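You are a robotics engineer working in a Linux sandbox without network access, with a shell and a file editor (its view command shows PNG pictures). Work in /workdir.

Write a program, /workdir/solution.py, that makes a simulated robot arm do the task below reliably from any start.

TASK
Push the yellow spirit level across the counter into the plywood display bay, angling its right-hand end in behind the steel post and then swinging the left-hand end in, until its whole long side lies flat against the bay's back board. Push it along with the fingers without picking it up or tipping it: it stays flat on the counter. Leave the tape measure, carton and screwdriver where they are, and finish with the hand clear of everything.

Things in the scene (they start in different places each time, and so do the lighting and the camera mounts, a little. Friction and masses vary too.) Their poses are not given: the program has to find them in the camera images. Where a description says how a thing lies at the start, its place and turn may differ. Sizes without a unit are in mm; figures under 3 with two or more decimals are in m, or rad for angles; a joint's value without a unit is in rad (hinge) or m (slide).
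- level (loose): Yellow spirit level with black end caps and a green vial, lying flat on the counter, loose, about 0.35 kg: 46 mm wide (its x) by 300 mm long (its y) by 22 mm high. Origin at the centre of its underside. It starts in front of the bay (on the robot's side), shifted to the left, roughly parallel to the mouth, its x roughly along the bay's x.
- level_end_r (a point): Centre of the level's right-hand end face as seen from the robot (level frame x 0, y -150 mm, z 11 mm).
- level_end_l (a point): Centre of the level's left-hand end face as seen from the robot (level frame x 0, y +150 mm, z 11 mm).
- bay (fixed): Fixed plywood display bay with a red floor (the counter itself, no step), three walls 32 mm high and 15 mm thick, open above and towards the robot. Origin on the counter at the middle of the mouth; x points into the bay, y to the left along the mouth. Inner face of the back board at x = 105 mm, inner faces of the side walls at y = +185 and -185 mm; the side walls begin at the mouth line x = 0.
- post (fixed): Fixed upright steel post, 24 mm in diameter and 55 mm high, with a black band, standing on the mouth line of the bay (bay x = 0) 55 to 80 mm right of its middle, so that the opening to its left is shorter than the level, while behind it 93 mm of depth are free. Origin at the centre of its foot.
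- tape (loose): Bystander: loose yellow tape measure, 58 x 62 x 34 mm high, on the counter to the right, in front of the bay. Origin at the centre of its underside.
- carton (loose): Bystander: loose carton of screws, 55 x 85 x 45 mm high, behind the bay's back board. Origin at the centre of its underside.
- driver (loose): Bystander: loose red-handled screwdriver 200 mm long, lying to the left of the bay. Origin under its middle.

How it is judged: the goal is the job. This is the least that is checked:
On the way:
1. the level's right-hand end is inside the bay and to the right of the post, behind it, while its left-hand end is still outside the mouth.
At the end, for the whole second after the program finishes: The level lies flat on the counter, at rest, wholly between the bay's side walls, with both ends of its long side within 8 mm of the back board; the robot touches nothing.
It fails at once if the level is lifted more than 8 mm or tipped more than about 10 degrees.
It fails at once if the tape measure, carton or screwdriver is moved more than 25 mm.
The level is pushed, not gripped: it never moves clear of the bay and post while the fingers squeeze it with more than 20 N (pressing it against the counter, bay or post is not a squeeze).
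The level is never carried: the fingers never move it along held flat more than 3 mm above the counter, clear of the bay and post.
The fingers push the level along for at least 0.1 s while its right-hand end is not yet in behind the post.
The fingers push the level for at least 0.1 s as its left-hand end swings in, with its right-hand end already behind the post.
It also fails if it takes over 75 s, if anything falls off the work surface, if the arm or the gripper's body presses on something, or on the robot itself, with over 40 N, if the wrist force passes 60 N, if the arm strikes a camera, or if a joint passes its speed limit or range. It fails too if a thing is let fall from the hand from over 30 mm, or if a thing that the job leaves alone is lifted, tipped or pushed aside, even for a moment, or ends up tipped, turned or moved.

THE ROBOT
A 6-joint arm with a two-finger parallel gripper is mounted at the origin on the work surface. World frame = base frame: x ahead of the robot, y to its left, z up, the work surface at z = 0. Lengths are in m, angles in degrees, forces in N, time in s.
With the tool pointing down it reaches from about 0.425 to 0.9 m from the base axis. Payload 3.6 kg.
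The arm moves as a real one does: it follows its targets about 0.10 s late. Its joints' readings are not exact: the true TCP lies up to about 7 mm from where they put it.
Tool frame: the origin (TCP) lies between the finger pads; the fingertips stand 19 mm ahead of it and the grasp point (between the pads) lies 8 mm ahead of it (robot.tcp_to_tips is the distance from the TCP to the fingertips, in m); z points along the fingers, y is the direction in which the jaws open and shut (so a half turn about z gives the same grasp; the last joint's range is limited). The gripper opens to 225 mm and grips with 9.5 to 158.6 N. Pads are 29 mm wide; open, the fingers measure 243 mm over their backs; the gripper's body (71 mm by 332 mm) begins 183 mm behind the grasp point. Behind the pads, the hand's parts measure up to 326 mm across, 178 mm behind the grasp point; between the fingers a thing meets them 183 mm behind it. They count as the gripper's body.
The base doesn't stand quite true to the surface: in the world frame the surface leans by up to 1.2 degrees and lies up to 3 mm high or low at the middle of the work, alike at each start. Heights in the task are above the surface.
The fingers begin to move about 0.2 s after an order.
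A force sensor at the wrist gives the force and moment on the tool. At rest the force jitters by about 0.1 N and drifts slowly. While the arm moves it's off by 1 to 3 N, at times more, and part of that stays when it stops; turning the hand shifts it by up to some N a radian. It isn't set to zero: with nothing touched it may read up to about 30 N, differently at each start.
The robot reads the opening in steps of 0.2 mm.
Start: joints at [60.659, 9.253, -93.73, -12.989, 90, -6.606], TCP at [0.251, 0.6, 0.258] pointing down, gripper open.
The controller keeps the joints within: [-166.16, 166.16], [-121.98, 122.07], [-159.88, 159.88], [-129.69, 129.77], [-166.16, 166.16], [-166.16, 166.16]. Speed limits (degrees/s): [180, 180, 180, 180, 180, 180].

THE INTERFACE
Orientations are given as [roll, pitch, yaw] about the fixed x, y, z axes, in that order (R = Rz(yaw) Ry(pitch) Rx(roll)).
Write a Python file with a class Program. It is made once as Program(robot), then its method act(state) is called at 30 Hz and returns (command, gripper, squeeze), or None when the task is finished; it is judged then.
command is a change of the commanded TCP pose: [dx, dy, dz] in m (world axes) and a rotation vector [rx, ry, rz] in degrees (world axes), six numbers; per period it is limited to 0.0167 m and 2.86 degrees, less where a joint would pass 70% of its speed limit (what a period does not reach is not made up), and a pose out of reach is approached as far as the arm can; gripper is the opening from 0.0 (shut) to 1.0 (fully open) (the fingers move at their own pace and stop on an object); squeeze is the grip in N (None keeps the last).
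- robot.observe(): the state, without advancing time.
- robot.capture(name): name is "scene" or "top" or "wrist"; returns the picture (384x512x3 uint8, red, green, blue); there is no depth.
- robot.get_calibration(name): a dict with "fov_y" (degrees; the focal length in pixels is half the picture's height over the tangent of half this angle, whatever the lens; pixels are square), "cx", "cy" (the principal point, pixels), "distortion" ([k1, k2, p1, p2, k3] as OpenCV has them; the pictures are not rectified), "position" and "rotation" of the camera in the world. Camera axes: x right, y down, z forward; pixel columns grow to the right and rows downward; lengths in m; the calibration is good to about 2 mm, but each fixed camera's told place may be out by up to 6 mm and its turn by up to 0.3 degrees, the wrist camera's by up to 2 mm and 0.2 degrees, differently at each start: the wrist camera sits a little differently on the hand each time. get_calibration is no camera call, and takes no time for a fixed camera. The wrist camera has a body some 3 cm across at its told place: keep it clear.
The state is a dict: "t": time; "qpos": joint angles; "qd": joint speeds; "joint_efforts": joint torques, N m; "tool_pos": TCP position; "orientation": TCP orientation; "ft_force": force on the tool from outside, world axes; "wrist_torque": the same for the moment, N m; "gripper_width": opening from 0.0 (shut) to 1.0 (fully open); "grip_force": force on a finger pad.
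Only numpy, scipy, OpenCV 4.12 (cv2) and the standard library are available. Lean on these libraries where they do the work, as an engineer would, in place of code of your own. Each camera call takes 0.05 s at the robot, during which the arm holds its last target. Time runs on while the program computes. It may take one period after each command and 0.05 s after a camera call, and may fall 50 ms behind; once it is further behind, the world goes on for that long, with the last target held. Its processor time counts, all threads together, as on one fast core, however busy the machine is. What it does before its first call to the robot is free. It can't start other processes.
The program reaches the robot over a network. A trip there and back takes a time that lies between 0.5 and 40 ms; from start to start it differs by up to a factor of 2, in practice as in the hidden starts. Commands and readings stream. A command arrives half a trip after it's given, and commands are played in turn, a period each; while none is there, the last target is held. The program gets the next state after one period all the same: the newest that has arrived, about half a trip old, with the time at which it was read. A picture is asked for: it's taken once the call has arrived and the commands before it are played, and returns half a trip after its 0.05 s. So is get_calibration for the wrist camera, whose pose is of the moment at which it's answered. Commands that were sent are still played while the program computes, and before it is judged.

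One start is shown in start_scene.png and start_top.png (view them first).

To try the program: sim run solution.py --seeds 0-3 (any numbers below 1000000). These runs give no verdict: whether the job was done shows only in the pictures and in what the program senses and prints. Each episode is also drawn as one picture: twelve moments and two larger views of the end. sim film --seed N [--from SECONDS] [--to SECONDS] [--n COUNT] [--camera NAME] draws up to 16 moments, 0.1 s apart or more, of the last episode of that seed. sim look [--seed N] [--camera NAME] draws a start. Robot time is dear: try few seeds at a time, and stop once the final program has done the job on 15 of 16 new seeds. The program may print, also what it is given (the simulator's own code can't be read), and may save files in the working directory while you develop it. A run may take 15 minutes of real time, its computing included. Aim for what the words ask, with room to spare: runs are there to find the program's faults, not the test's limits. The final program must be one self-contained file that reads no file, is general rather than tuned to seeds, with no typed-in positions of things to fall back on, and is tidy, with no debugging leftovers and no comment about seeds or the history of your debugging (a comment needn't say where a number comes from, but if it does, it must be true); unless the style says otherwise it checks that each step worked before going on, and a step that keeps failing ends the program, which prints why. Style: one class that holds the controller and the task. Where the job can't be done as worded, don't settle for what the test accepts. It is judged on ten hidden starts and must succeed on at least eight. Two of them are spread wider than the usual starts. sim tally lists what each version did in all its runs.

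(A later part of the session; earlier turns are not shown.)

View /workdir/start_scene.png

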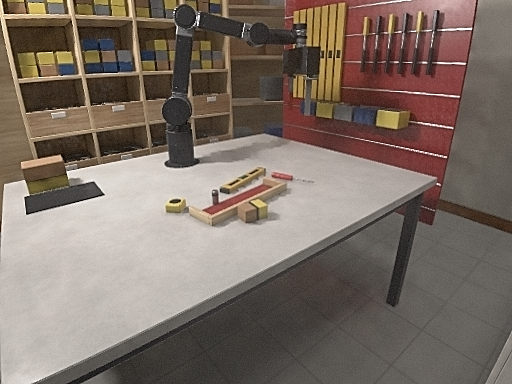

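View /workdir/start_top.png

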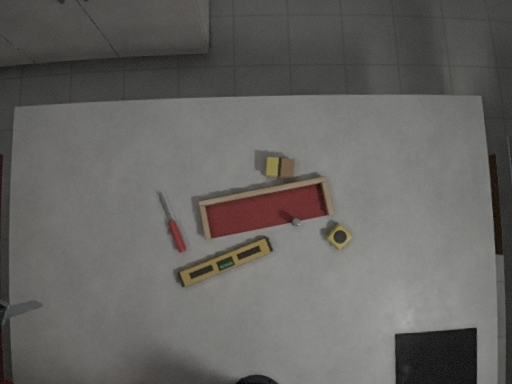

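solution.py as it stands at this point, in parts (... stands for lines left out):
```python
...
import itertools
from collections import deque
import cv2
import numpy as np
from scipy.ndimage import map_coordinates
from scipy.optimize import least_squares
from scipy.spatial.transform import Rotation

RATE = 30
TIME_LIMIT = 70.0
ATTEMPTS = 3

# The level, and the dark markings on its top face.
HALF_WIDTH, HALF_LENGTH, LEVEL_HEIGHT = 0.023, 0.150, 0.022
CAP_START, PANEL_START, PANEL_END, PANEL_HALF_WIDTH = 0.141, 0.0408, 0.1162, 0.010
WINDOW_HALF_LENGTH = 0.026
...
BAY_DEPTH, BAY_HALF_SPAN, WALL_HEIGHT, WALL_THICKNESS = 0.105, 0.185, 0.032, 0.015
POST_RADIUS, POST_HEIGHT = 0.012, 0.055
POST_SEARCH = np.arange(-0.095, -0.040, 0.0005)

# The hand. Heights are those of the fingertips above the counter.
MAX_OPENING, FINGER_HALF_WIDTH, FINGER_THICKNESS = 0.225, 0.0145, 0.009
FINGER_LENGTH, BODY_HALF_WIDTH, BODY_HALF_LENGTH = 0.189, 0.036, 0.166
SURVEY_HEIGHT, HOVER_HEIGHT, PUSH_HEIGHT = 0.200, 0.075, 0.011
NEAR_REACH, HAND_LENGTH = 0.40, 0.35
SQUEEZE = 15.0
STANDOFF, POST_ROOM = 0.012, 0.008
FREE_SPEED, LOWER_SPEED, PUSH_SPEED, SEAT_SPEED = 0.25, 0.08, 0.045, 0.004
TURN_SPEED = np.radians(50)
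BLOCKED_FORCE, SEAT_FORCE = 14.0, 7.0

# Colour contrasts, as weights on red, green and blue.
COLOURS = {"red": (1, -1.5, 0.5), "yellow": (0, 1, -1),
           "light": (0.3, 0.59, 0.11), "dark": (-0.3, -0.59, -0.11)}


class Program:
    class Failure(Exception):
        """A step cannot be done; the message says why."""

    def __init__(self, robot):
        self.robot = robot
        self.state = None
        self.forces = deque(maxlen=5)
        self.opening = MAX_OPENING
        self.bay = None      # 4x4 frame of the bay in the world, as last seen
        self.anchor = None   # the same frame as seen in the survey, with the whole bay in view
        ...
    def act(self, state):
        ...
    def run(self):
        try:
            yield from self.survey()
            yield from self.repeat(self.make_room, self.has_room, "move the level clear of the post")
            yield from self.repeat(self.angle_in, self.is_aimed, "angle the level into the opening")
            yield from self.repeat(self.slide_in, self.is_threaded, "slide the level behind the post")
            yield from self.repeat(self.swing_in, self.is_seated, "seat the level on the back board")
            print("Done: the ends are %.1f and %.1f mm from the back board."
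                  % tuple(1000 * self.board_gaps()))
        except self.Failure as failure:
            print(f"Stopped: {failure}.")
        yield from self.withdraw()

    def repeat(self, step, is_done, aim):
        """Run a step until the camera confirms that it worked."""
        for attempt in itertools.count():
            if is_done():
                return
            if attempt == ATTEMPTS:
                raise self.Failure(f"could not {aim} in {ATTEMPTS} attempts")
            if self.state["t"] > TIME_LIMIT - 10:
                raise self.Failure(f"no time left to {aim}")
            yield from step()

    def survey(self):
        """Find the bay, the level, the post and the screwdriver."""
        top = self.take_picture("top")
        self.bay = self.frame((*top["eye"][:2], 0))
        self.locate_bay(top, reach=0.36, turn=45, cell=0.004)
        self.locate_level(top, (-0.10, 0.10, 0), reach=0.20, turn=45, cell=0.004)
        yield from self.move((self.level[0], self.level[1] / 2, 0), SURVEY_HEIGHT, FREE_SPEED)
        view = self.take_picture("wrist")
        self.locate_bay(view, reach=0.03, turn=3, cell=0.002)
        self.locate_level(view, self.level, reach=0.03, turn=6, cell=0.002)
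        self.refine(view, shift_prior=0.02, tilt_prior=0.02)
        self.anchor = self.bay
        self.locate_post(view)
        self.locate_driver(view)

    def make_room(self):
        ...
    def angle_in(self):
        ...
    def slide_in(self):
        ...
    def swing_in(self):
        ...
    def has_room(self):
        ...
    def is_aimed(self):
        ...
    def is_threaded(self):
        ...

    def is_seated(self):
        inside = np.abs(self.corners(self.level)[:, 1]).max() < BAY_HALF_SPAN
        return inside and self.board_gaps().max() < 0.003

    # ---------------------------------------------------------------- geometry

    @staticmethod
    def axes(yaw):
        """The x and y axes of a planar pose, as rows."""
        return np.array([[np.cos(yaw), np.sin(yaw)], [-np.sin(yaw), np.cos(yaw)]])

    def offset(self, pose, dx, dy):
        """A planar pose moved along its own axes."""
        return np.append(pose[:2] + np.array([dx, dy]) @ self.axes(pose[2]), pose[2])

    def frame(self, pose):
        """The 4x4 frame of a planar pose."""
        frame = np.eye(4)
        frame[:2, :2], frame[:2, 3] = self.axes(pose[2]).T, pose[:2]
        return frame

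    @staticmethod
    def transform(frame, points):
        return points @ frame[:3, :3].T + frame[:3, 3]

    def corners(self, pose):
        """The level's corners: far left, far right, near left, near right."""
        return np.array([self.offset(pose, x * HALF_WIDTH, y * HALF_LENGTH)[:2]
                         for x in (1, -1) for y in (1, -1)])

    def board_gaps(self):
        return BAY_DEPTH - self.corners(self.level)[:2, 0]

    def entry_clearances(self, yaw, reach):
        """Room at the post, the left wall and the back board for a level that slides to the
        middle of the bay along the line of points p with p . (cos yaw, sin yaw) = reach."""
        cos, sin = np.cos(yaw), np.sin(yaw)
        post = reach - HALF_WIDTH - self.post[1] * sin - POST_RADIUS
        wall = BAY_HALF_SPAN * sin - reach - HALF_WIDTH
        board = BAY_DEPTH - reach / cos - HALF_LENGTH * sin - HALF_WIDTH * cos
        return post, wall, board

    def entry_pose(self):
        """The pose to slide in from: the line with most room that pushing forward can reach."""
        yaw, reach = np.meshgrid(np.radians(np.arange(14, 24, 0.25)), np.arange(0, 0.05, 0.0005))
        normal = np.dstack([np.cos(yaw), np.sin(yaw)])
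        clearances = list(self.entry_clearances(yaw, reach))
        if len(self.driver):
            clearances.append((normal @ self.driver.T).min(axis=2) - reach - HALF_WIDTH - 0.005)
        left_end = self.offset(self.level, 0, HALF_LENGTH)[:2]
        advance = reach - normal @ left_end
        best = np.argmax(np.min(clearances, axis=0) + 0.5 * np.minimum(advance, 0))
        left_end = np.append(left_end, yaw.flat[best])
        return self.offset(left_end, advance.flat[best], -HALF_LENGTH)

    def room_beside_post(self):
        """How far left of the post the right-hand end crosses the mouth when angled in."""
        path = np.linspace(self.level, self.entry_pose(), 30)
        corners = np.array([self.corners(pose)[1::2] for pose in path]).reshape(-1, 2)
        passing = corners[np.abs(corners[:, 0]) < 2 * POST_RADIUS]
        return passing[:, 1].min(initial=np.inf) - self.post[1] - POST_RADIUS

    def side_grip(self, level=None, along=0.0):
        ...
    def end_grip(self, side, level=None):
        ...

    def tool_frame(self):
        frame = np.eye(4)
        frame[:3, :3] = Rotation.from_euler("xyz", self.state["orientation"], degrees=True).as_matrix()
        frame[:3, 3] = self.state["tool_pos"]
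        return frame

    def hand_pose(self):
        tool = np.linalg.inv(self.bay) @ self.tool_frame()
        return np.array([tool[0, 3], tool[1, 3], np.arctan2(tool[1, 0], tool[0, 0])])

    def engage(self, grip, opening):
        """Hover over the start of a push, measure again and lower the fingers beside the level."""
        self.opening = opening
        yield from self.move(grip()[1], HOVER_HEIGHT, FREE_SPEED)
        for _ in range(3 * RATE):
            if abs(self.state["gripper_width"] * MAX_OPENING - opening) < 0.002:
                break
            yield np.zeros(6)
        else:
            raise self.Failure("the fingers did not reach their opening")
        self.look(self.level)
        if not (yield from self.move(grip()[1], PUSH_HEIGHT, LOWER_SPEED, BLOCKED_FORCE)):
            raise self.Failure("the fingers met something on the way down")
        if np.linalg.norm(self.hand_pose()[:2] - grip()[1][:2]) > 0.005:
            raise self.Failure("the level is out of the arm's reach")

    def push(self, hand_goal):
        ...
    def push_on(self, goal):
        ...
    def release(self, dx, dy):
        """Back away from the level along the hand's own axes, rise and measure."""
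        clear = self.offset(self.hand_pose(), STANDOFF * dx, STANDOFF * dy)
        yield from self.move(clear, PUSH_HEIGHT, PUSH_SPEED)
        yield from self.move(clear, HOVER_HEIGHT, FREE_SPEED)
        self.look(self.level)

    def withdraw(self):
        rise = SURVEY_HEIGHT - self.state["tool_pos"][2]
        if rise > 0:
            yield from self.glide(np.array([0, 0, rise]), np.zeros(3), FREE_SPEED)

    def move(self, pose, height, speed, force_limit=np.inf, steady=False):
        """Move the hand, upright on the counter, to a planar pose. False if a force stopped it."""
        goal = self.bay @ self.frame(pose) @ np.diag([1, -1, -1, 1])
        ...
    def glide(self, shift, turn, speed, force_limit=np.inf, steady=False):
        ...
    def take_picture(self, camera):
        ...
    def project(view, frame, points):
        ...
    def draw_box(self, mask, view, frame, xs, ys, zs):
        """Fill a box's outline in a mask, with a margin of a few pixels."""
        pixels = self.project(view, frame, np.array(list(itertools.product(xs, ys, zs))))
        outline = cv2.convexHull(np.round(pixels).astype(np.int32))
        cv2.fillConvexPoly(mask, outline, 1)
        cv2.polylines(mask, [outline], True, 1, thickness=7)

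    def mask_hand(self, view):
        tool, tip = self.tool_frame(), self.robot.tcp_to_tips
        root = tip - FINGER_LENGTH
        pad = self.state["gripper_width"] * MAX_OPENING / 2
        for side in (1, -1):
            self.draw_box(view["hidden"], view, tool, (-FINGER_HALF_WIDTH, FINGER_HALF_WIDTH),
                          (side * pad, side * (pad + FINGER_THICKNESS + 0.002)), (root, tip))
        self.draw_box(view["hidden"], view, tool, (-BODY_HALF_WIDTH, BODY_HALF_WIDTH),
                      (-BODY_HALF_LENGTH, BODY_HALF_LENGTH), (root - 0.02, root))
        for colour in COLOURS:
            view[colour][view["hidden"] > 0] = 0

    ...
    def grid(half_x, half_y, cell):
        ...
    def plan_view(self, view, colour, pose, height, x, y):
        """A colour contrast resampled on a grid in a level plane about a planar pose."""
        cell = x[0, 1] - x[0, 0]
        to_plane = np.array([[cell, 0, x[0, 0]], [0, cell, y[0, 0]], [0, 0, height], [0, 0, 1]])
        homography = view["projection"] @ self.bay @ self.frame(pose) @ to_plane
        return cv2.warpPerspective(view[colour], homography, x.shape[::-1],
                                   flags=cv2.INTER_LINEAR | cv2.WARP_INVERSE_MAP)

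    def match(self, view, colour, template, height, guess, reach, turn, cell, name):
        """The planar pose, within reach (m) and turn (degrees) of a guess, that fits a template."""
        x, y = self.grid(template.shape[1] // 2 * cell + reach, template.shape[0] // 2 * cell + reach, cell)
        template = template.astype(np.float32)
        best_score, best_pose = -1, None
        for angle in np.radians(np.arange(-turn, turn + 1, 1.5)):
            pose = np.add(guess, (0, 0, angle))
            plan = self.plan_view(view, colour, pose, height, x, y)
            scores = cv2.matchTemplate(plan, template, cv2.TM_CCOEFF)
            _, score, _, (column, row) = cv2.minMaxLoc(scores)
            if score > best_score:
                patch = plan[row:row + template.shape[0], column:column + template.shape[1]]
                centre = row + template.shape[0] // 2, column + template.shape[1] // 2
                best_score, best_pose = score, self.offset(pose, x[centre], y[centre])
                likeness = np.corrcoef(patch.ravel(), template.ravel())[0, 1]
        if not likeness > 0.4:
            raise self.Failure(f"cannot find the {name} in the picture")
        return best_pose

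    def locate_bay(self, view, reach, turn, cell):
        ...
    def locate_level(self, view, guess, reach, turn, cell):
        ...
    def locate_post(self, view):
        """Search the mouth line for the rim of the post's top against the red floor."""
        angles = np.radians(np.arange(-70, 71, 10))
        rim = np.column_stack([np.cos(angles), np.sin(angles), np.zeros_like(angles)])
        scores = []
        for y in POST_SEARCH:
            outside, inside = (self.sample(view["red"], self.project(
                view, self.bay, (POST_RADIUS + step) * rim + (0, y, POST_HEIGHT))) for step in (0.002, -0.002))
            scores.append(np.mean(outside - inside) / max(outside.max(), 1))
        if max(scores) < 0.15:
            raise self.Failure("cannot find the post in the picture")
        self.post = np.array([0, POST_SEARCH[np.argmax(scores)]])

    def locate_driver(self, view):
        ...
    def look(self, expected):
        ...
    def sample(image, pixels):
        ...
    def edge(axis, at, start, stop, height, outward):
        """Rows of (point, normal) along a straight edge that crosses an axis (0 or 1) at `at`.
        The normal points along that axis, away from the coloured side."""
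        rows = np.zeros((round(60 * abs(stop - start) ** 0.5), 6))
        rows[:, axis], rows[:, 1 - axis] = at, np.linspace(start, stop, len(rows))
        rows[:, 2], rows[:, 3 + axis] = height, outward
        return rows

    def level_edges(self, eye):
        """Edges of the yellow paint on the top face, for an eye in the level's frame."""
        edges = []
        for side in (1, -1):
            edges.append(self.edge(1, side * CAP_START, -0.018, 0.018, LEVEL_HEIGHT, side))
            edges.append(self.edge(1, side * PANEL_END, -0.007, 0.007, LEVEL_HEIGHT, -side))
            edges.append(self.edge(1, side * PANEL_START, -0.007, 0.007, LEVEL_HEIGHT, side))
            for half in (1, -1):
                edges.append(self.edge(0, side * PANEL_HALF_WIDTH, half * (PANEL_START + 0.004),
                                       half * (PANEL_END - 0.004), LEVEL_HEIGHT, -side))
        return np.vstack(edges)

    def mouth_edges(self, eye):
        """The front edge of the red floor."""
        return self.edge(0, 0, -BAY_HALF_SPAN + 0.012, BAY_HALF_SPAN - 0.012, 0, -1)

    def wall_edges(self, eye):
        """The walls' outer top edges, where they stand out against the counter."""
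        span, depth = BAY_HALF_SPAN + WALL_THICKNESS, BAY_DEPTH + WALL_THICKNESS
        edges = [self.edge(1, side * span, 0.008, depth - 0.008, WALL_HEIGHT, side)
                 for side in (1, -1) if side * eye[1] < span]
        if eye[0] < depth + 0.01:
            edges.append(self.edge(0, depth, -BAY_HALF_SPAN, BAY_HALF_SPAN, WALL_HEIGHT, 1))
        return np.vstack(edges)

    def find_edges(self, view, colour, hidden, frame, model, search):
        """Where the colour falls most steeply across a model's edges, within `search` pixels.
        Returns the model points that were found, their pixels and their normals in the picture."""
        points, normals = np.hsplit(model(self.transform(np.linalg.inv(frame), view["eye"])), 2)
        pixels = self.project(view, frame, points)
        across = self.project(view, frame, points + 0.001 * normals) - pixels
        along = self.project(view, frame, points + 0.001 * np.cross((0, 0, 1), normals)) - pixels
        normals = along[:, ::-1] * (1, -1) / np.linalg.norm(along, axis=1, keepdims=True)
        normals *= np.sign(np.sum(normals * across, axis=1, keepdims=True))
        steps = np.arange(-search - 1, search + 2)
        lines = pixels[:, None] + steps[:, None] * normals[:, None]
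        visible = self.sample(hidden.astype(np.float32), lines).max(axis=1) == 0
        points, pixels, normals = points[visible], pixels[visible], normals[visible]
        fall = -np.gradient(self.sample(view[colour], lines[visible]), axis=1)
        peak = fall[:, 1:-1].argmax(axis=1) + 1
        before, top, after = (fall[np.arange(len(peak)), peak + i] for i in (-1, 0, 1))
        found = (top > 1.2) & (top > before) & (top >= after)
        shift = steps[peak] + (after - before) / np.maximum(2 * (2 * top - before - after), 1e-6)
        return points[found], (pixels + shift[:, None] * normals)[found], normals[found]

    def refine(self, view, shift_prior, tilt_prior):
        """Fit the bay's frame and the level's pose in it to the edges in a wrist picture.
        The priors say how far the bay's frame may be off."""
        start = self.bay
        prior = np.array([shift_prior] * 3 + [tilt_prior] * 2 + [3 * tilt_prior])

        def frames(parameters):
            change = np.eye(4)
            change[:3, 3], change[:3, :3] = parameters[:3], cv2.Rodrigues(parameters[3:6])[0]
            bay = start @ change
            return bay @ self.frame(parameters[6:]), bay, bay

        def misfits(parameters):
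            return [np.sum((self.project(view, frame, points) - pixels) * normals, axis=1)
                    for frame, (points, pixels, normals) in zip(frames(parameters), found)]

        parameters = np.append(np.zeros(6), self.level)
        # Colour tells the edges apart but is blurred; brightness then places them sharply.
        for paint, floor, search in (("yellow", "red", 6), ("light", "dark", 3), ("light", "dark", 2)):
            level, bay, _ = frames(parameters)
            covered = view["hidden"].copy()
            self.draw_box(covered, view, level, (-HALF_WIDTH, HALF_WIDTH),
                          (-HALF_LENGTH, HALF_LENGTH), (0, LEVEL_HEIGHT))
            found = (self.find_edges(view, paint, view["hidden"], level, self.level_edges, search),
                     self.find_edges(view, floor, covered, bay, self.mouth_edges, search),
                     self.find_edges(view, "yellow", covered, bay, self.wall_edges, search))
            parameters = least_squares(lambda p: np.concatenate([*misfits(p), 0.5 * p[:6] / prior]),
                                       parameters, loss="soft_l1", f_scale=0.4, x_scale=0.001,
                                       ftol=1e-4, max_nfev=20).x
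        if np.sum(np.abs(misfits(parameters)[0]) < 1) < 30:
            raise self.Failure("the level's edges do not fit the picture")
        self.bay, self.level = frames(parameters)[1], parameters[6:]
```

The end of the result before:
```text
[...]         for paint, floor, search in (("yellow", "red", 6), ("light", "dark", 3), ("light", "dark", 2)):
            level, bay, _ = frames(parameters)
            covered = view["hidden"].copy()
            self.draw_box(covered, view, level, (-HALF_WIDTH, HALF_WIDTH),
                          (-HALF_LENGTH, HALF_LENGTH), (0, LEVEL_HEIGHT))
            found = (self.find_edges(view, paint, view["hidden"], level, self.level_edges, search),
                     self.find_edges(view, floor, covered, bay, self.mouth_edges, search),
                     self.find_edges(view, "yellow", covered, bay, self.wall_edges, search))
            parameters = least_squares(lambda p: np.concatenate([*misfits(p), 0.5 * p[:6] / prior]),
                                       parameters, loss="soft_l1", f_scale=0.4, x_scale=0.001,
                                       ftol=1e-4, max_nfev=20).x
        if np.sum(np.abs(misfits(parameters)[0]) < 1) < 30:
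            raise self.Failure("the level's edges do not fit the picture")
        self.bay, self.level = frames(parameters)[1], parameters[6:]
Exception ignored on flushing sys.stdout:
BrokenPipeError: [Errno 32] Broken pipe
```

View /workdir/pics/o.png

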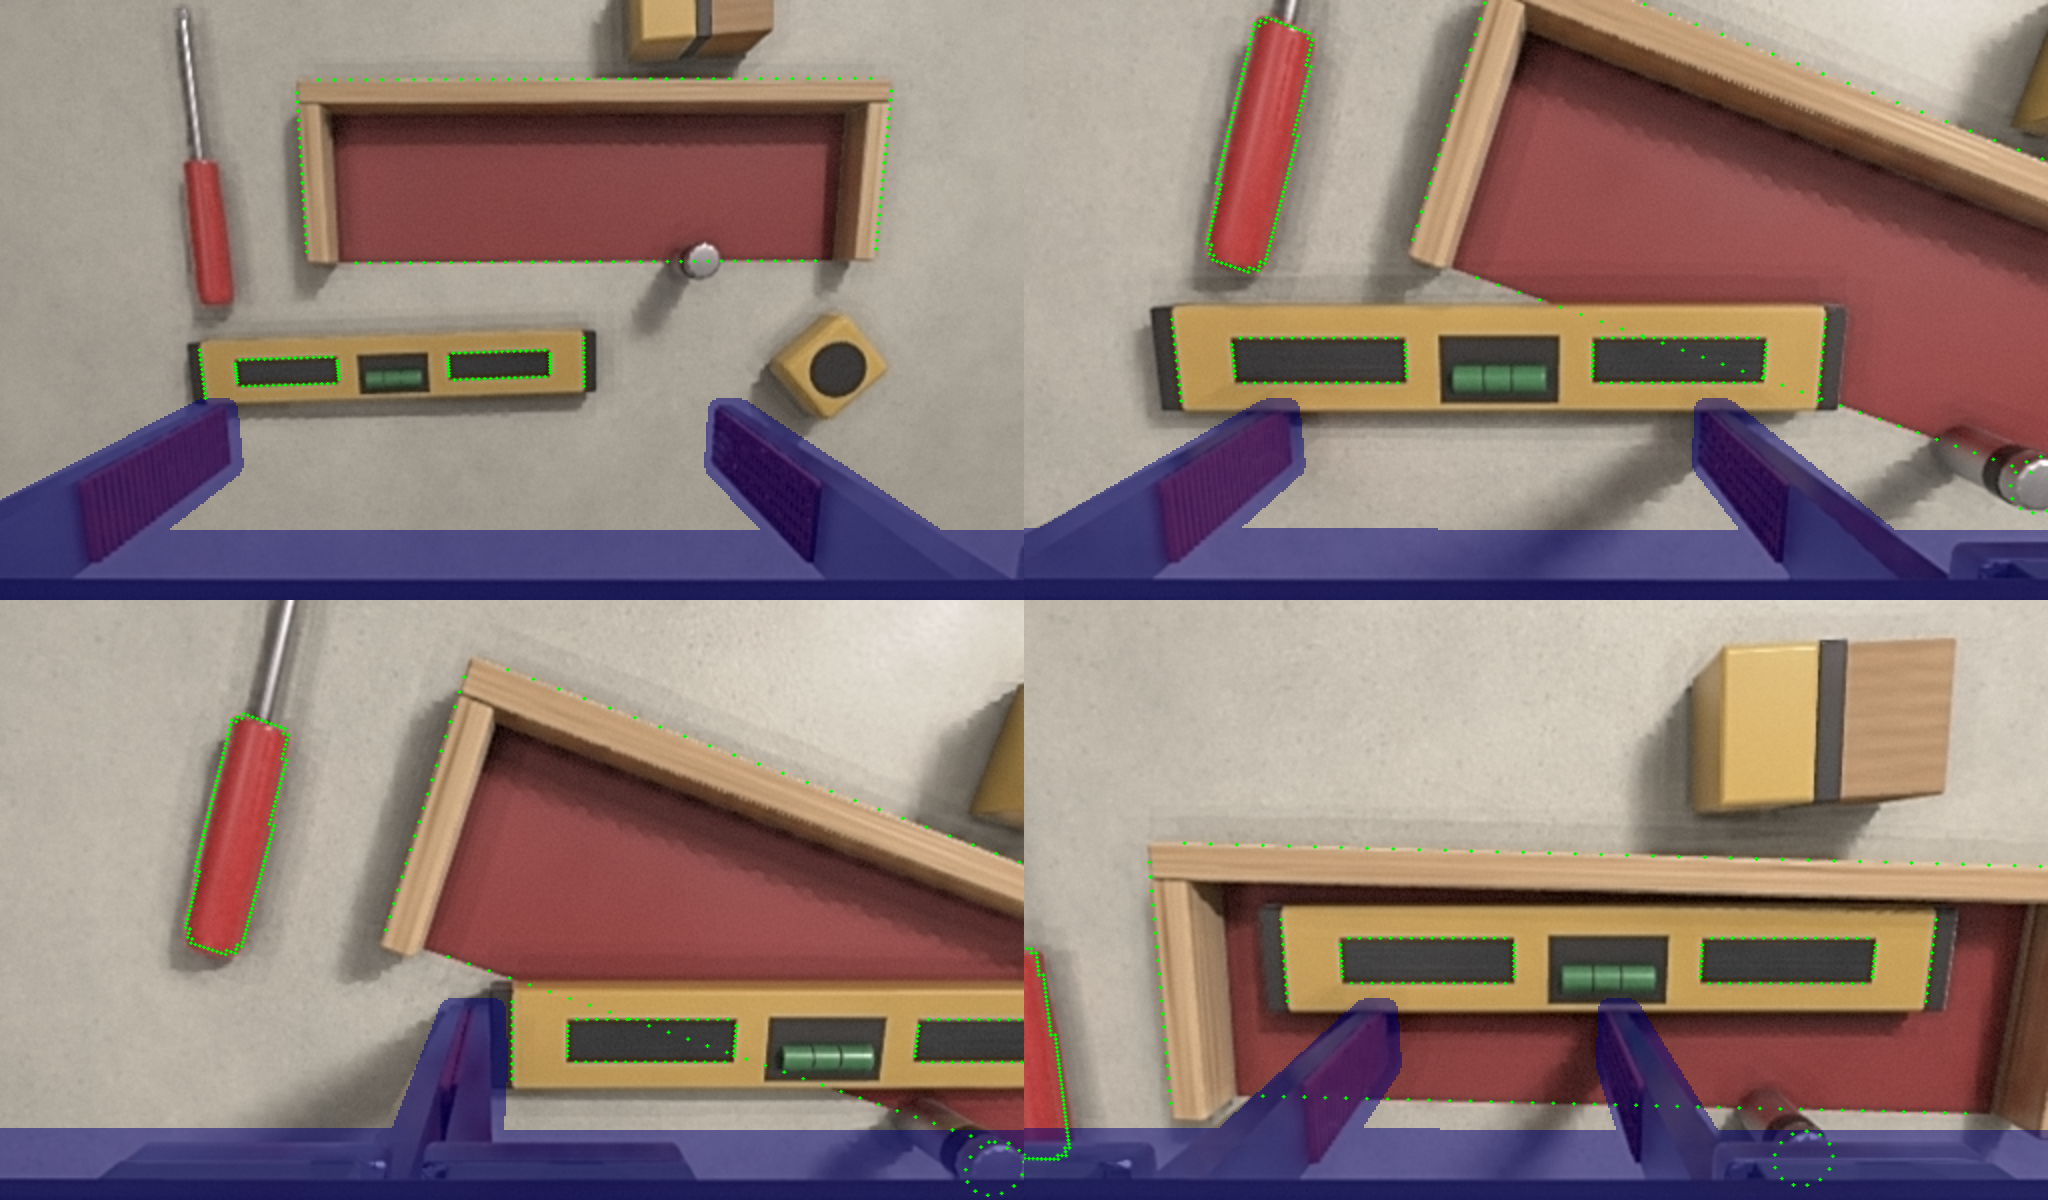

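```bash
cd /workdir; python3 - <<'E'
import re
s=open('solution.py').read()
def rep(a,b):
    global s
    assert s.count(a)==1,(a,s.count(a)); s=s.replace(a,b)
rep('''    class Failure(Exception):
        """A step cannot be done; the message says why."""

''','''    """The task and its controller. Steps are generators that yield one command per period;
    a step that cannot be done raises RuntimeError with the reason."""

''')
s=s.replace("self.Failure","RuntimeError").replace("side_grip","side_contact").replace("end_grip","end_contact")
s=s.replace("engage(self, grip,","engage(self, contact,").replace("grip()[1]","contact()[1]")
rep('''"""Hover over the start of a push, measure again and lower the fingers beside the level."""''','''"""Hover over the start of a push, measure again and lower the fingers beside the level.
        `contact` gives the touching and the standing-off hand pose for the level as last seen."""''')
rep("TIME_LIMIT = 70.0","LATEST_START = 60.0  # s; a push begun later might not end in time")
rep("TIME_LIMIT - 10","LATEST_START")
a=s.index("    def entry_clearances"); b=s.index("    def room_beside_post")
blk=s[a:b].replace("can reach","can @@").replace("reach","line").replace("@@","reach").replace("along the line of points p with p . (cos yaw, sin yaw) = line","with its centre p on p . (cos yaw, sin yaw) = line")
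s=s[:a]+blk+s[b:]
rep("in a level plane about","in a horizontal plane about")
rep("        self.locate_level(top,","        # Search widely in front of the bay and to its left.\n        self.locate_level(top,")
rep("def level_edges(self, eye):\n        \"\"\"Edges of the yellow paint on the top face, for an eye in the level's frame.","def level_edges(self):\n        \"\"\"Edges between the yellow paint and the dark markings on the level's top face.")
rep("def mouth_edges(self, eye):","def mouth_edge(self):")
rep('''where they stand out against the counter."""''','''where an eye in the bay's frame sees them on the counter."""''')
rep("frame, model, search):","frame, edges, search):")
rep('''np.hsplit(model(self.transform(np.linalg.inv(frame), view["eye"])), 2)''',"np.hsplit(edges, 2)")
rep("self.level_edges, search","self.level_edges(), search"); rep("self.mouth_edges, search","self.mouth_edge(), search"); rep("self.wall_edges, search","self.wall_edges(eye), search")
rep("            found = (self.find_edges(view, paint",'''            eye = np.linalg.solve(bay, np.append(view["eye"], 1))
            found = (self.find_edges(view, paint''')
rep('''    @staticmethod
    def transform(frame, points):
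        return points @ frame[:3, :3].T + frame[:3, 3]

''','')
rep('''        The normal points along that axis, away from the coloured side."""''','''        The normal points along that axis, away from the coloured side. Long edges are sampled
        more thinly, so that they do not outweigh the short ones."""''')
rep("best_score, best_pose = -1, None","best_score, best_pose, likeness = 0, None, 0")
rep("    def mask_hand(self, view):\n","    def mask_hand(self, view):\n        \"\"\"Blank out the fingers and the gripper's body in a wrist picture.\"\"\"\n")
rep("    def withdraw(self):\n","    def withdraw(self):\n        \"\"\"Rise clear of everything.\"\"\"\n")
rep("    def board_gaps(self):\n","    def board_gaps(self):\n        \"\"\"Distances of the level's left and right far corners from the back board.\"\"\"\n")
rep("    def hand_pose(self):\n","    def hand_pose(self):\n        \"\"\"The hand's planar pose; its jaws open along its y axis.\"\"\"\n")
rep("# Colour contrasts, as","# Colour contrasts, as")
rep("SQUEEZE = 15.0\n","\n# Pushing.\nSQUEEZE = 15.0  # N; only holds the jaws at their opening, they never close on the level\n")
open('solution.py','w').write(s)
E
cat > dev/marg.py <<'E'
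import sys,pickle,glob,numpy as np,cv2
src=open('/workdir/solution.py').read().replace("        if not likeness > 0.4","        LOG.append((name,round(likeness,2)))\n        if not likeness > 0.4").replace("        if max(scores) < 0.15","        sc=np.array(scores); LOG.append(('post',round(sc.max(),2),round(sc[abs(POST_SEARCH-POST_SEARCH[sc.argmax()])>0.008].max(),2),POST_SEARCH[sc.argmax()].round(4)))\n        if max(scores) < 0.15").replace("        if np.sum(np.abs(misfits","        LOG.append(('inl',int(np.sum(np.abs(misfits(parameters)[0]) < 1))))\n        if np.sum(np.abs(misfits")
LOG=[]; exec(src); np.set_printoptions(legacy='1.25')
class Fake:
    tcp_to_tips=0.019
    def capture(s,n): return s.cur[1]
    def get_calibration(s,n): return s.cur[2]
r=Fake()
def pic(s): r.cur=s; p.state=s[3]; return p.take_picture(s[0])
def coarse(s): top=pic(s); p.bay=p.frame((*top['eye'][:2],0)); p.locate_bay(top,.36,45,.004); p.locate_level(top,(-.1,.1,0),.2,45,.004)
for f in glob.glob('/workdir/data/r_*.pkl'):
    sh,log=pickle.load(open(f,'rb')); p=Program(r); LOG.clear(); coarse(sh[0])
    v=pic(sh[1]); p.locate_bay(v,.03,3,.002); p.locate_level(v,p.level,.03,6,.002); p.refine(v,.02,.02); p.anchor=p.bay; p.locate_post(v); p.locate_driver(v); print(LOG); LOG.clear()
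    for s in sh[2:]: pic(s); p.look(s[4][1])
    print('   min',min(l[1] for l in LOG if l[0]=='level'),min(l[1] for l in LOG if l[0]=='inl'))
LOG.clear()
for k in range(10,34): coarse(('top',cv2.imread(f'/workdir/data/top_{k}.png')[...,::-1],sh[0][2],sh[0][3]))
print({n:min(l[1] for l in LOG if l[0]==n) for n in ('bay','level')})
# planner on wider starts
rng=np.random.default_rng(0); out=[]
for i in range(400):
    p.level=np.array([rng.uniform(-.108,-.068),rng.uniform(.105,.185),np.radians(rng.uniform(-10,17))]); p.post=np.array([0,-rng.uniform(.055,.08)])
    p.driver=np.array([[rng.uniform(-.038,.015),rng.uniform(.23,.31)]])+[[0,-.012],[0,.012]]
    if (p.driver-p.level[:2]).dot(p.axes(p.level[2])[0]).min()<.028: continue
    e=p.entry_pose(); n=p.axes(e[2])[0]; c=p.entry_clearances(e[2],e[:2]@n)
    out.append([np.degrees(e[2]),*(1e3*np.array(c)),1e3*((p.driver-e[:2])@n).min()-23,1e3*(p.offset(e,0,.15)-p.offset(p.level,0,.15))[:2]@n,1e3*p.room_beside_post()])
np.set_printoptions(precision=1,suppress=True); print('yaw post wall board driver advance room'); print(np.percentile(out,[0,2,10,50,100],axis=0))
E
export OMP_NUM_THREADS=1 OPENBLAS_NUM_THREADS=1; python3 dev/marg.py; awk 'length>110' solution.py
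```

```text
[('bay', 0.91), ('level', 0.79), ('bay', 0.88), ('level', 0.85), ('inl', 113), ('post', 0.51, 0.23, -0.0705)]
   min 0.67 75
[('bay', 0.93), ('level', 0.82), ('bay', 0.93), ('level', 0.78), ('inl', 96), ('post', 0.46, 0.16, -0.0755)]
   min 0.69 74
[('bay', 0.93), ('level', 0.82), ('bay', 0.93), ('level', 0.84), ('inl', 111), ('post', 0.51, 0.23, -0.0565)]
   min 0.69 84
[('bay', 0.93), ('level', 0.79), ('bay', 0.91), ('level', 0.88), ('inl', 114), ('post', 0.6, 0.23, -0.0585)]
   min 0.59 59
{'bay': 0.87, 'level': 0.76}
yaw post wall board driver advance room
[[ 14.    0.3   0.3   6.   10.5 -32.    2.1]
 [ 15.2   4.6   4.7   7.4  12.2 -21.2  15.7]
 [ 18.2   8.1   8.9   8.8  14.   -6.8  26.1]
 [ 18.2  10.   11.4  10.4  21.1  20.7  60.1]
 [ 22.8  12.5  32.   26.8  55.9  79.7 113.8]]
                view, self.bay, (POST_RADIUS + step) * rim + (0, y, POST_HEIGHT))) for step in (0.002, -0.002))
```

```bash
cd /workdir; python3 - <<'E'
s=open('solution.py').read()
a=s.index("        clearances = list("); b=s.index("        left_end = np.append(left_end")
s=s[:a]+'''        post, wall, board = self.entry_clearances(yaw, line)
        driver = (normal @ self.driver.T).min(axis=2, initial=np.inf) - line - HALF_WIDTH - 0.005
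        left_end = self.offset(self.level, 0, HALF_LENGTH)[:2]
        advance = line - normal @ left_end
        # A left-hand end that is already past the line only swings back once the level pivots
        # on the wall's corner. Touching that corner is harmless, so room there counts for less.
        astray = np.maximum(np.minimum(-advance, wall), 0)
        room = np.min([post - astray, driver - astray, board], axis=0) + 0.5 * np.minimum(wall, 0.008)
        best = np.argmax(np.where(wall >= 0, room, -np.inf))
'''+s[b:]
old=s[s.index("            outside, inside = ("):s.index("            scores.append")]
s=s.replace(old,'''            rings = [(POST_RADIUS + step) * rim + (0, y, POST_HEIGHT) for step in (0.002, -0.002)]
            outside, inside = (self.sample(view["red"], self.project(view, self.bay, ring)) for ring in rings)
''')
open('solution.py','w').write(s)
s=open('dev/marg.py').read()
s+='''
p.driver=np.zeros((0,2)); print(p.entry_pose())
o=np.array(out); print(o[o[:,5].argsort()[:8]])
'''
open('dev/marg.py','w').write(s)
E
export OMP_NUM_THREADS=1 OPENBLAS_NUM_THREADS=1; python3 dev/marg.py | tail -16; awk 'length>110' solution.py
```

```text
{'bay': 0.87, 'level': 0.76}
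yaw post wall board driver advance room
[[ 14.5 -10.4   0.2  -5.2  -5.4 -40.3   2.9]
 [ 16.2   0.4   2.3   1.9   5.3 -28.   15.7]
 [ 17.5   7.9   7.7   8.6  13.1  -0.3  26.1]
 [ 18.   10.2   8.7  10.6  20.1  23.   60.1]
 [ 23.5  20.7  32.   39.   52.5  81.5 113.8]]
[-0.   0.1  0.3]
[[ 23.   15.6  21.3  -5.2  20.5 -40.3  54. ]
 [ 21.2  13.5  15.6  -1.4  18.2 -39.6  64.3]
 [ 23.5  20.7  24.8  -4.3  25.1 -38.   56.6]
 [ 21.5  19.3  18.3   0.1  23.4 -37.1  87.9]
 [ 20.8  18.2  16.    2.   22.5 -31.3  90.4]
 [ 21.8  17.5  18.1  -1.6  21.6 -30.5  56.3]
 [ 20.5  16.5  14.3   1.6  21.  -29.8  84. ]
 [ 23.   18.9  22.3  -4.1  23.1 -29.2  56.3]]
```

```bash
cd /workdir; python3 - <<'E'
s=open('solution.py').read()
s=s.replace("best = np.argmax(np.where(wall >= 0, room, -np.inf))","fits = (wall >= 0) & (post - astray > 0.004) & (board > 0.004)\n        best = np.argmax(np.where(fits, room, -np.inf))")
open('solution.py','w').write(s)
E
export OMP_NUM_THREADS=1 OPENBLAS_NUM_THREADS=1; python3 dev/marg.py | tail -15; sim run solution.py --seeds 100-105
```

```text
yaw post wall board driver advance room
[[ 15.8   4.1   0.2   4.1  -9.1 -27.9   2.9]
 [ 16.2   4.7   2.3   5.1   2.5 -19.5  15.7]
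 [ 17.5   7.9   7.7   8.7  12.6  -0.3  26.1]
 [ 18.   10.2   8.7  10.6  19.1  23.   60.1]
 [ 22.8  17.2  32.   22.   52.5  81.5 113.8]]
[-0.   0.1  0.3]
[[ 17.2  10.9   2.9   8.2  15.9 -27.9  72.4]
 [ 19.   17.1  10.7   6.4  21.6 -27.2  75.9]
 [ 19.8  17.1  13.    4.5  16.2 -27.1  89.8]
 [ 18.8  11.8   7.5   4.4   7.1 -25.   67. ]
 [ 19.5  16.7  12.3   5.1  16.3 -24.1  91.7]
 [ 19.5  15.4  11.3   4.1  16.3 -24.   85. ]
 [ 18.5  16.2   8.7   7.1  20.9 -20.8  61.7]
 [ 19.8  17.2  13.    4.5  19.9 -20.   63.5]]
seed 100: ran (33.06 s, 0.15 s of it while the program computed)
  peaks (forces smoothed over 0.04 s; joint_speed as a share of its limit): {'wrist_N': 12.6, 'joint_speed': 0.21}
  printed:
    Done: the ends are -0.5 and -0.3 mm from the back board.
seed 101: ran (33.7 s, 0.14 s of it while the program computed)
  peaks (forces smoothed over 0.04 s; joint_speed as a share of its limit): {'wrist_N': 11.45, 'joint_speed': 0.23}
  printed:
    Done: the ends are -0.3 and -0.4 mm from the back board.
seed 102: ran (32.77 s, 0.14 s of it while the program computed)
  peaks (forces smoothed over 0.04 s; joint_speed as a share of its limit): {'wrist_N': 11.12, 'joint_speed': 0.24}
  printed:
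    Done: the ends are -0.2 and -0.2 mm from the back board.
seed 103: ran (33.53 s, 0.14 s of it while the program computed)
  peaks (forces smoothed over 0.04 s; joint_speed as a share of its limit): {'wrist_N': 10.41, 'joint_speed': 0.28}
  printed:
    Done: the ends are -0.6 and -0.3 mm from the back board.
seed 104: ran (33.34 s, 0.14 s of it while the program computed)
  peaks (forces smoothed over 0.04 s; joint_speed as a share of its limit): {'wrist_N': 14.48, 'joint_speed': 0.24}
  printed:
    Done: the ends are -0.0 and -0.6 mm from the back board.
seed 105: ran (31.72 s, 0.14 s of it while the program computed)
  peaks (forces smoothed over 0.04 s; joint_speed as a share of its limit): {'wrist_N': 13.95, 'joint_speed': 0.25}
  printed:
    Done: the ends are 0.1 and -0.1 mm from the back board.
seed 100 drawn, picture: /workdir/pics/film_15_100.png
seed 101 drawn, picture: /workdir/pics/film_15_101.png
seed 102 drawn, picture: /workdir/pics/film_15_102.png
seed 103 drawn, picture: /workdir/pics/film_15_103.png
seed 104 drawn, picture: /workdir/pics/film_15_104.png
seed 105 drawn, picture: /workdir/pics/film_15_105.png
6 run
```

```bash
cd /workdir; sim run solution.py --seeds 106-115 | grep -v -e drawn -e printed; python3 - <<'E'
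import cv2,numpy as np,glob
ims=[]
for k in range(100,116):
    im=cv2.imread(glob.glob(f'pics/film_*_{k}.png')[0])[675:1015,0:600].copy(); cv2.putText(im,str(k),(520,25),0,.8,(0,0,255),2); ims.append(cv2.resize(im,(510,289),interpolation=cv2.INTER_AREA))
cv2.imwrite('pics/ends.png',np.vstack([np.hstack(ims[i:i+4]) for i in range(0,16,4)]))
E
sim film --seed 107 --from 5 --to 30 --n 16 --camera wrist; sim tally
```

View /workdir/pics/ends.png

```text
seed 106: ran (33.04 s, 0.16 s of it while the program computed)
  peaks (forces smoothed over 0.04 s; joint_speed as a share of its limit): {'wrist_N': 11.92, 'joint_speed': 0.26}
    Done: the ends are -0.2 and -0.3 mm from the back board.
seed 107: ran (32.02 s, 0.15 s of it while the program computed)
  peaks (forces smoothed over 0.04 s; joint_speed as a share of its limit): {'wrist_N': 10.84, 'joint_speed': 0.23}
    Done: the ends are -0.5 and -0.4 mm from the back board.
seed 108: ran (32.7 s, 0.15 s of it while the program computed)
  peaks (forces smoothed over 0.04 s; joint_speed as a share of its limit): {'wrist_N': 12.53, 'joint_speed': 0.22}
    Done: the ends are 0.3 and -0.2 mm from the back board.
seed 109: ran (32.19 s, 0.14 s of it while the program computed)
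  peaks (forces smoothed over 0.04 s; joint_speed as a share of its limit): {'wrist_N': 13.93, 'joint_speed': 0.28}
    Done: the ends are -0.1 and -0.4 mm from the back board.
seed 110: ran (32.6 s, 0.08 s of it while the program computed)
  peaks (forces smoothed over 0.04 s; joint_speed as a share of its limit): {'wrist_N': 13.1, 'joint_speed': 0.23}
    Done: the ends are -0.1 and -0.2 mm from the back board.
seed 111: ran (32.73 s, 0.14 s of it while the program computed)
  peaks (forces smoothed over 0.04 s; joint_speed as a share of its limit): {'wrist_N': 11.71, 'joint_speed': 0.29}
    Done: the ends are -0.4 and -0.5 mm from the back board.
seed 112: ran (31.97 s, 0.13 s of it while the program computed)
  peaks (forces smoothed over 0.04 s; joint_speed as a share of its limit): {'wrist_N': 11.84, 'joint_speed': 0.24}
    Done: the ends are 0.2 and 0.1 mm from the back board.
seed 113: ran (32.27 s, 0.14 s of it while the program computed)
  peaks (forces smoothed over 0.04 s; joint_speed as a share of its limit): {'wrist_N': 14.79, 'joint_speed': 0.24}
    Done: the ends are -0.5 and -0.4 mm from the back board.
seed 114: ran (33.47 s, 0.15 s of it while the program computed)
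  peaks (forces smoothed over 0.04 s; joint_speed as a share of its limit): {'wrist_N': 10.65, 'joint_speed': 0.28}
    Done: the ends are -0.0 and -0.2 mm from the back board.
seed 115: ran (32.41 s, 0.15 s of it while the program computed)
  peaks (forces smoothed over 0.04 s; joint_speed as a share of its limit): {'wrist_N': 10.8, 'joint_speed': 0.25}
    Done: the ends are -0.0 and -0.1 mm from the back board.
10 run
picture: /workdir/pics/part_0_107.png
version 1, dev/probe1.py: 1 runs, on seeds 1; peak wrist force 0 N, highest fall 0 mm, largest shift of a thing to be left alone 0 mm
version 2, dev/probe1.py: 1 runs, on seeds 1; peak wrist force 65 N, highest fall 0 mm, largest shift of a thing to be left alone 0 mm
version 3, dev/probe2.py: 2 runs, on seeds 10-11; peak wrist force 34 N, highest fall 0 mm, largest shift of a thing to be left alone 0 mm
version 4, dev/dbg.py: 2 runs, on seeds 11,30; peak wrist force 15 N, highest fall 0 mm, largest shift of a thing to be left alone 0 mm
version 5, dev/stress.py: 1 runs, on seeds 30; peak wrist force 12 N, highest fall 0 mm, largest shift of a thing to be left alone 0 mm
version 6, dev/dbg.py: 2 runs, on seeds 10,28; peak wrist force 13 N, highest fall 0 mm, largest shift of a thing to be left alone 0 mm
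version 7, solution.py as it stands: 16 runs, on seeds 100-115; peak wrist force 15 N, highest fall 0 mm, largest shift of a thing to be left alone 0 mm
```

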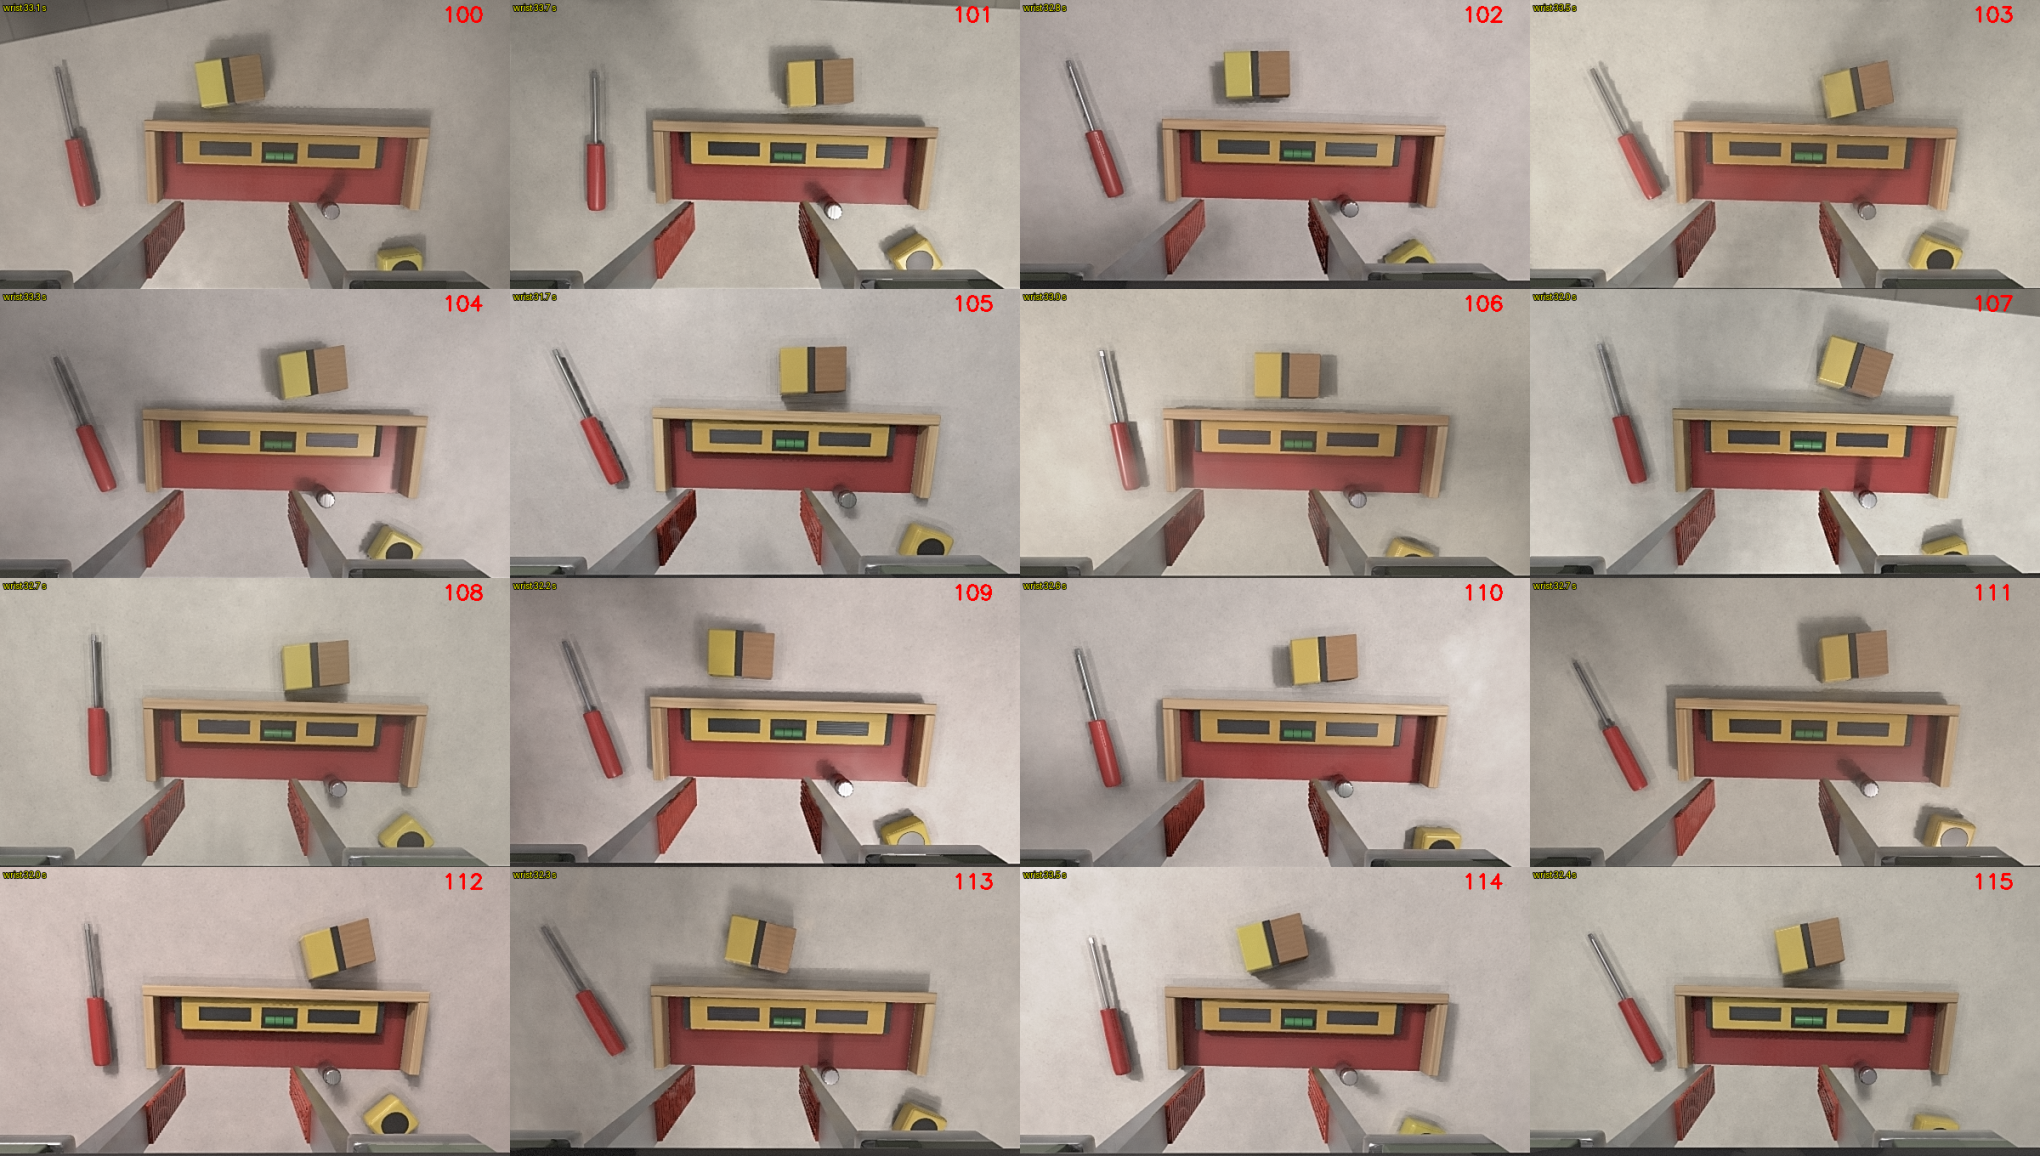

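View /workdir/pics/part_0_107.png

```bash
cd /workdir; grep -n -i -E "seed|debug|pickle|open\(" solution.py; wc -l solution.py; sed -n 1,75p solution.py
```

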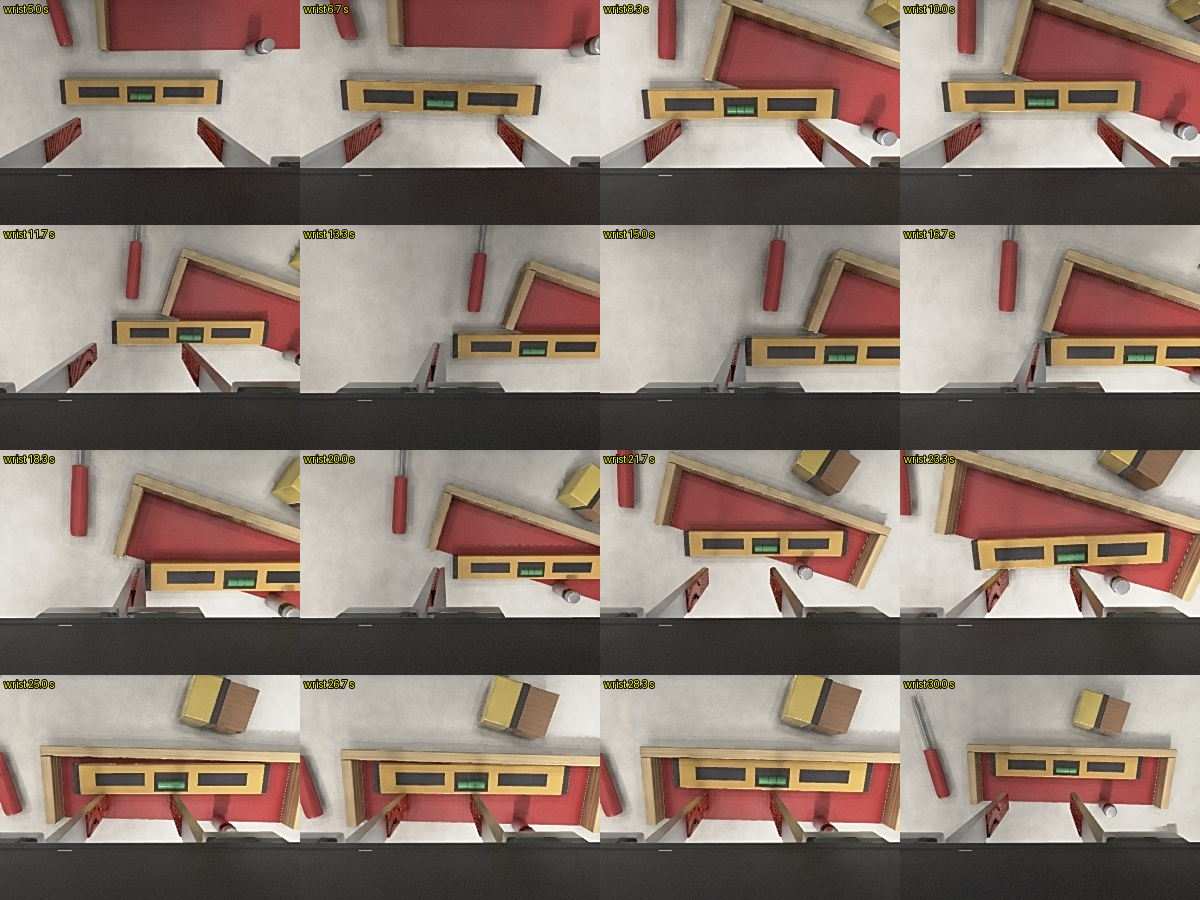

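```text
546 solution.py
"""Push a spirit level in behind a post and flat against the back board of a display bay.

The top camera finds the bay and the level roughly. From then on the wrist camera measures both,
by fitting their edges, before and after every push. The pushes are:
  angle  two spread fingers turn the right-hand end into the opening left of the post,
  slide  the shut fingers push on the left-hand end until the right-hand end is behind the post,
  swing  two spread fingers bring the left-hand end in and seat the level by feel.

Lengths are in m and angles in rad. A planar pose is (x, y, yaw) in the bay's frame.
"""
import itertools
from collections import deque

import cv2
import numpy as np
from scipy.ndimage import map_coordinates
from scipy.optimize import least_squares
from scipy.spatial.transform import Rotation

RATE = 30
LATEST_START = 60.0  # s; a push begun later might not end in time
ATTEMPTS = 3

# The level, and the dark markings on its top face.
HALF_WIDTH, HALF_LENGTH, LEVEL_HEIGHT = 0.023, 0.150, 0.022
CAP_START, PANEL_START, PANEL_END, PANEL_HALF_WIDTH = 0.141, 0.0408, 0.1162, 0.010
WINDOW_HALF_LENGTH = 0.026

# The bay and the post.
BAY_DEPTH, BAY_HALF_SPAN, WALL_HEIGHT, WALL_THICKNESS = 0.105, 0.185, 0.032, 0.015
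POST_RADIUS, POST_HEIGHT = 0.012, 0.055
POST_SEARCH = np.arange(-0.095, -0.040, 0.0005)

# The hand. Heights are those of the fingertips above the counter.
MAX_OPENING, FINGER_HALF_WIDTH, FINGER_THICKNESS = 0.225, 0.0145, 0.009
FINGER_LENGTH, BODY_HALF_WIDTH, BODY_HALF_LENGTH = 0.189, 0.036, 0.166
SURVEY_HEIGHT, HOVER_HEIGHT, PUSH_HEIGHT = 0.200, 0.075, 0.011
NEAR_REACH, HAND_LENGTH = 0.40, 0.35

# Pushing.
SQUEEZE = 15.0  # N; only holds the jaws at their opening, they never close on the level
STANDOFF, POST_ROOM = 0.012, 0.008
FREE_SPEED, LOWER_SPEED, PUSH_SPEED, SEAT_SPEED = 0.25, 0.08, 0.045, 0.004
TURN_SPEED = np.radians(50)
BLOCKED_FORCE, SEAT_FORCE = 14.0, 7.0

# Colour contrasts, as weights on red, green and blue.
COLOURS = {"red": (1, -1.5, 0.5), "yellow": (0, 1, -1),
           "light": (0.3, 0.59, 0.11), "dark": (-0.3, -0.59, -0.11)}


class Program:
    """The task and its controller. Steps are generators that yield one command per period;
    a step that cannot be done raises RuntimeError with the reason."""

    def __init__(self, robot):
        self.robot = robot
        self.state = None
        self.forces = deque(maxlen=5)
        self.opening = MAX_OPENING
        self.bay = None      # 4x4 frame of the bay in the world, as last seen
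        self.anchor = None   # the same frame as seen in the survey, with the whole bay in view
        self.level = None    # planar pose
        self.post = None     # (x, y) in the bay's frame
        self.driver = None   # (x, y) points of the screwdriver's handle in the bay's frame
        self.steps = self.run()

    def act(self, state):
        self.state = state
        self.forces.append(state["ft_force"])
        command = next(self.steps, None)
        return None if command is None else (command, self.opening / MAX_OPENING, SQUEEZE)

    # ---------------------------------------------------------------- the task
```

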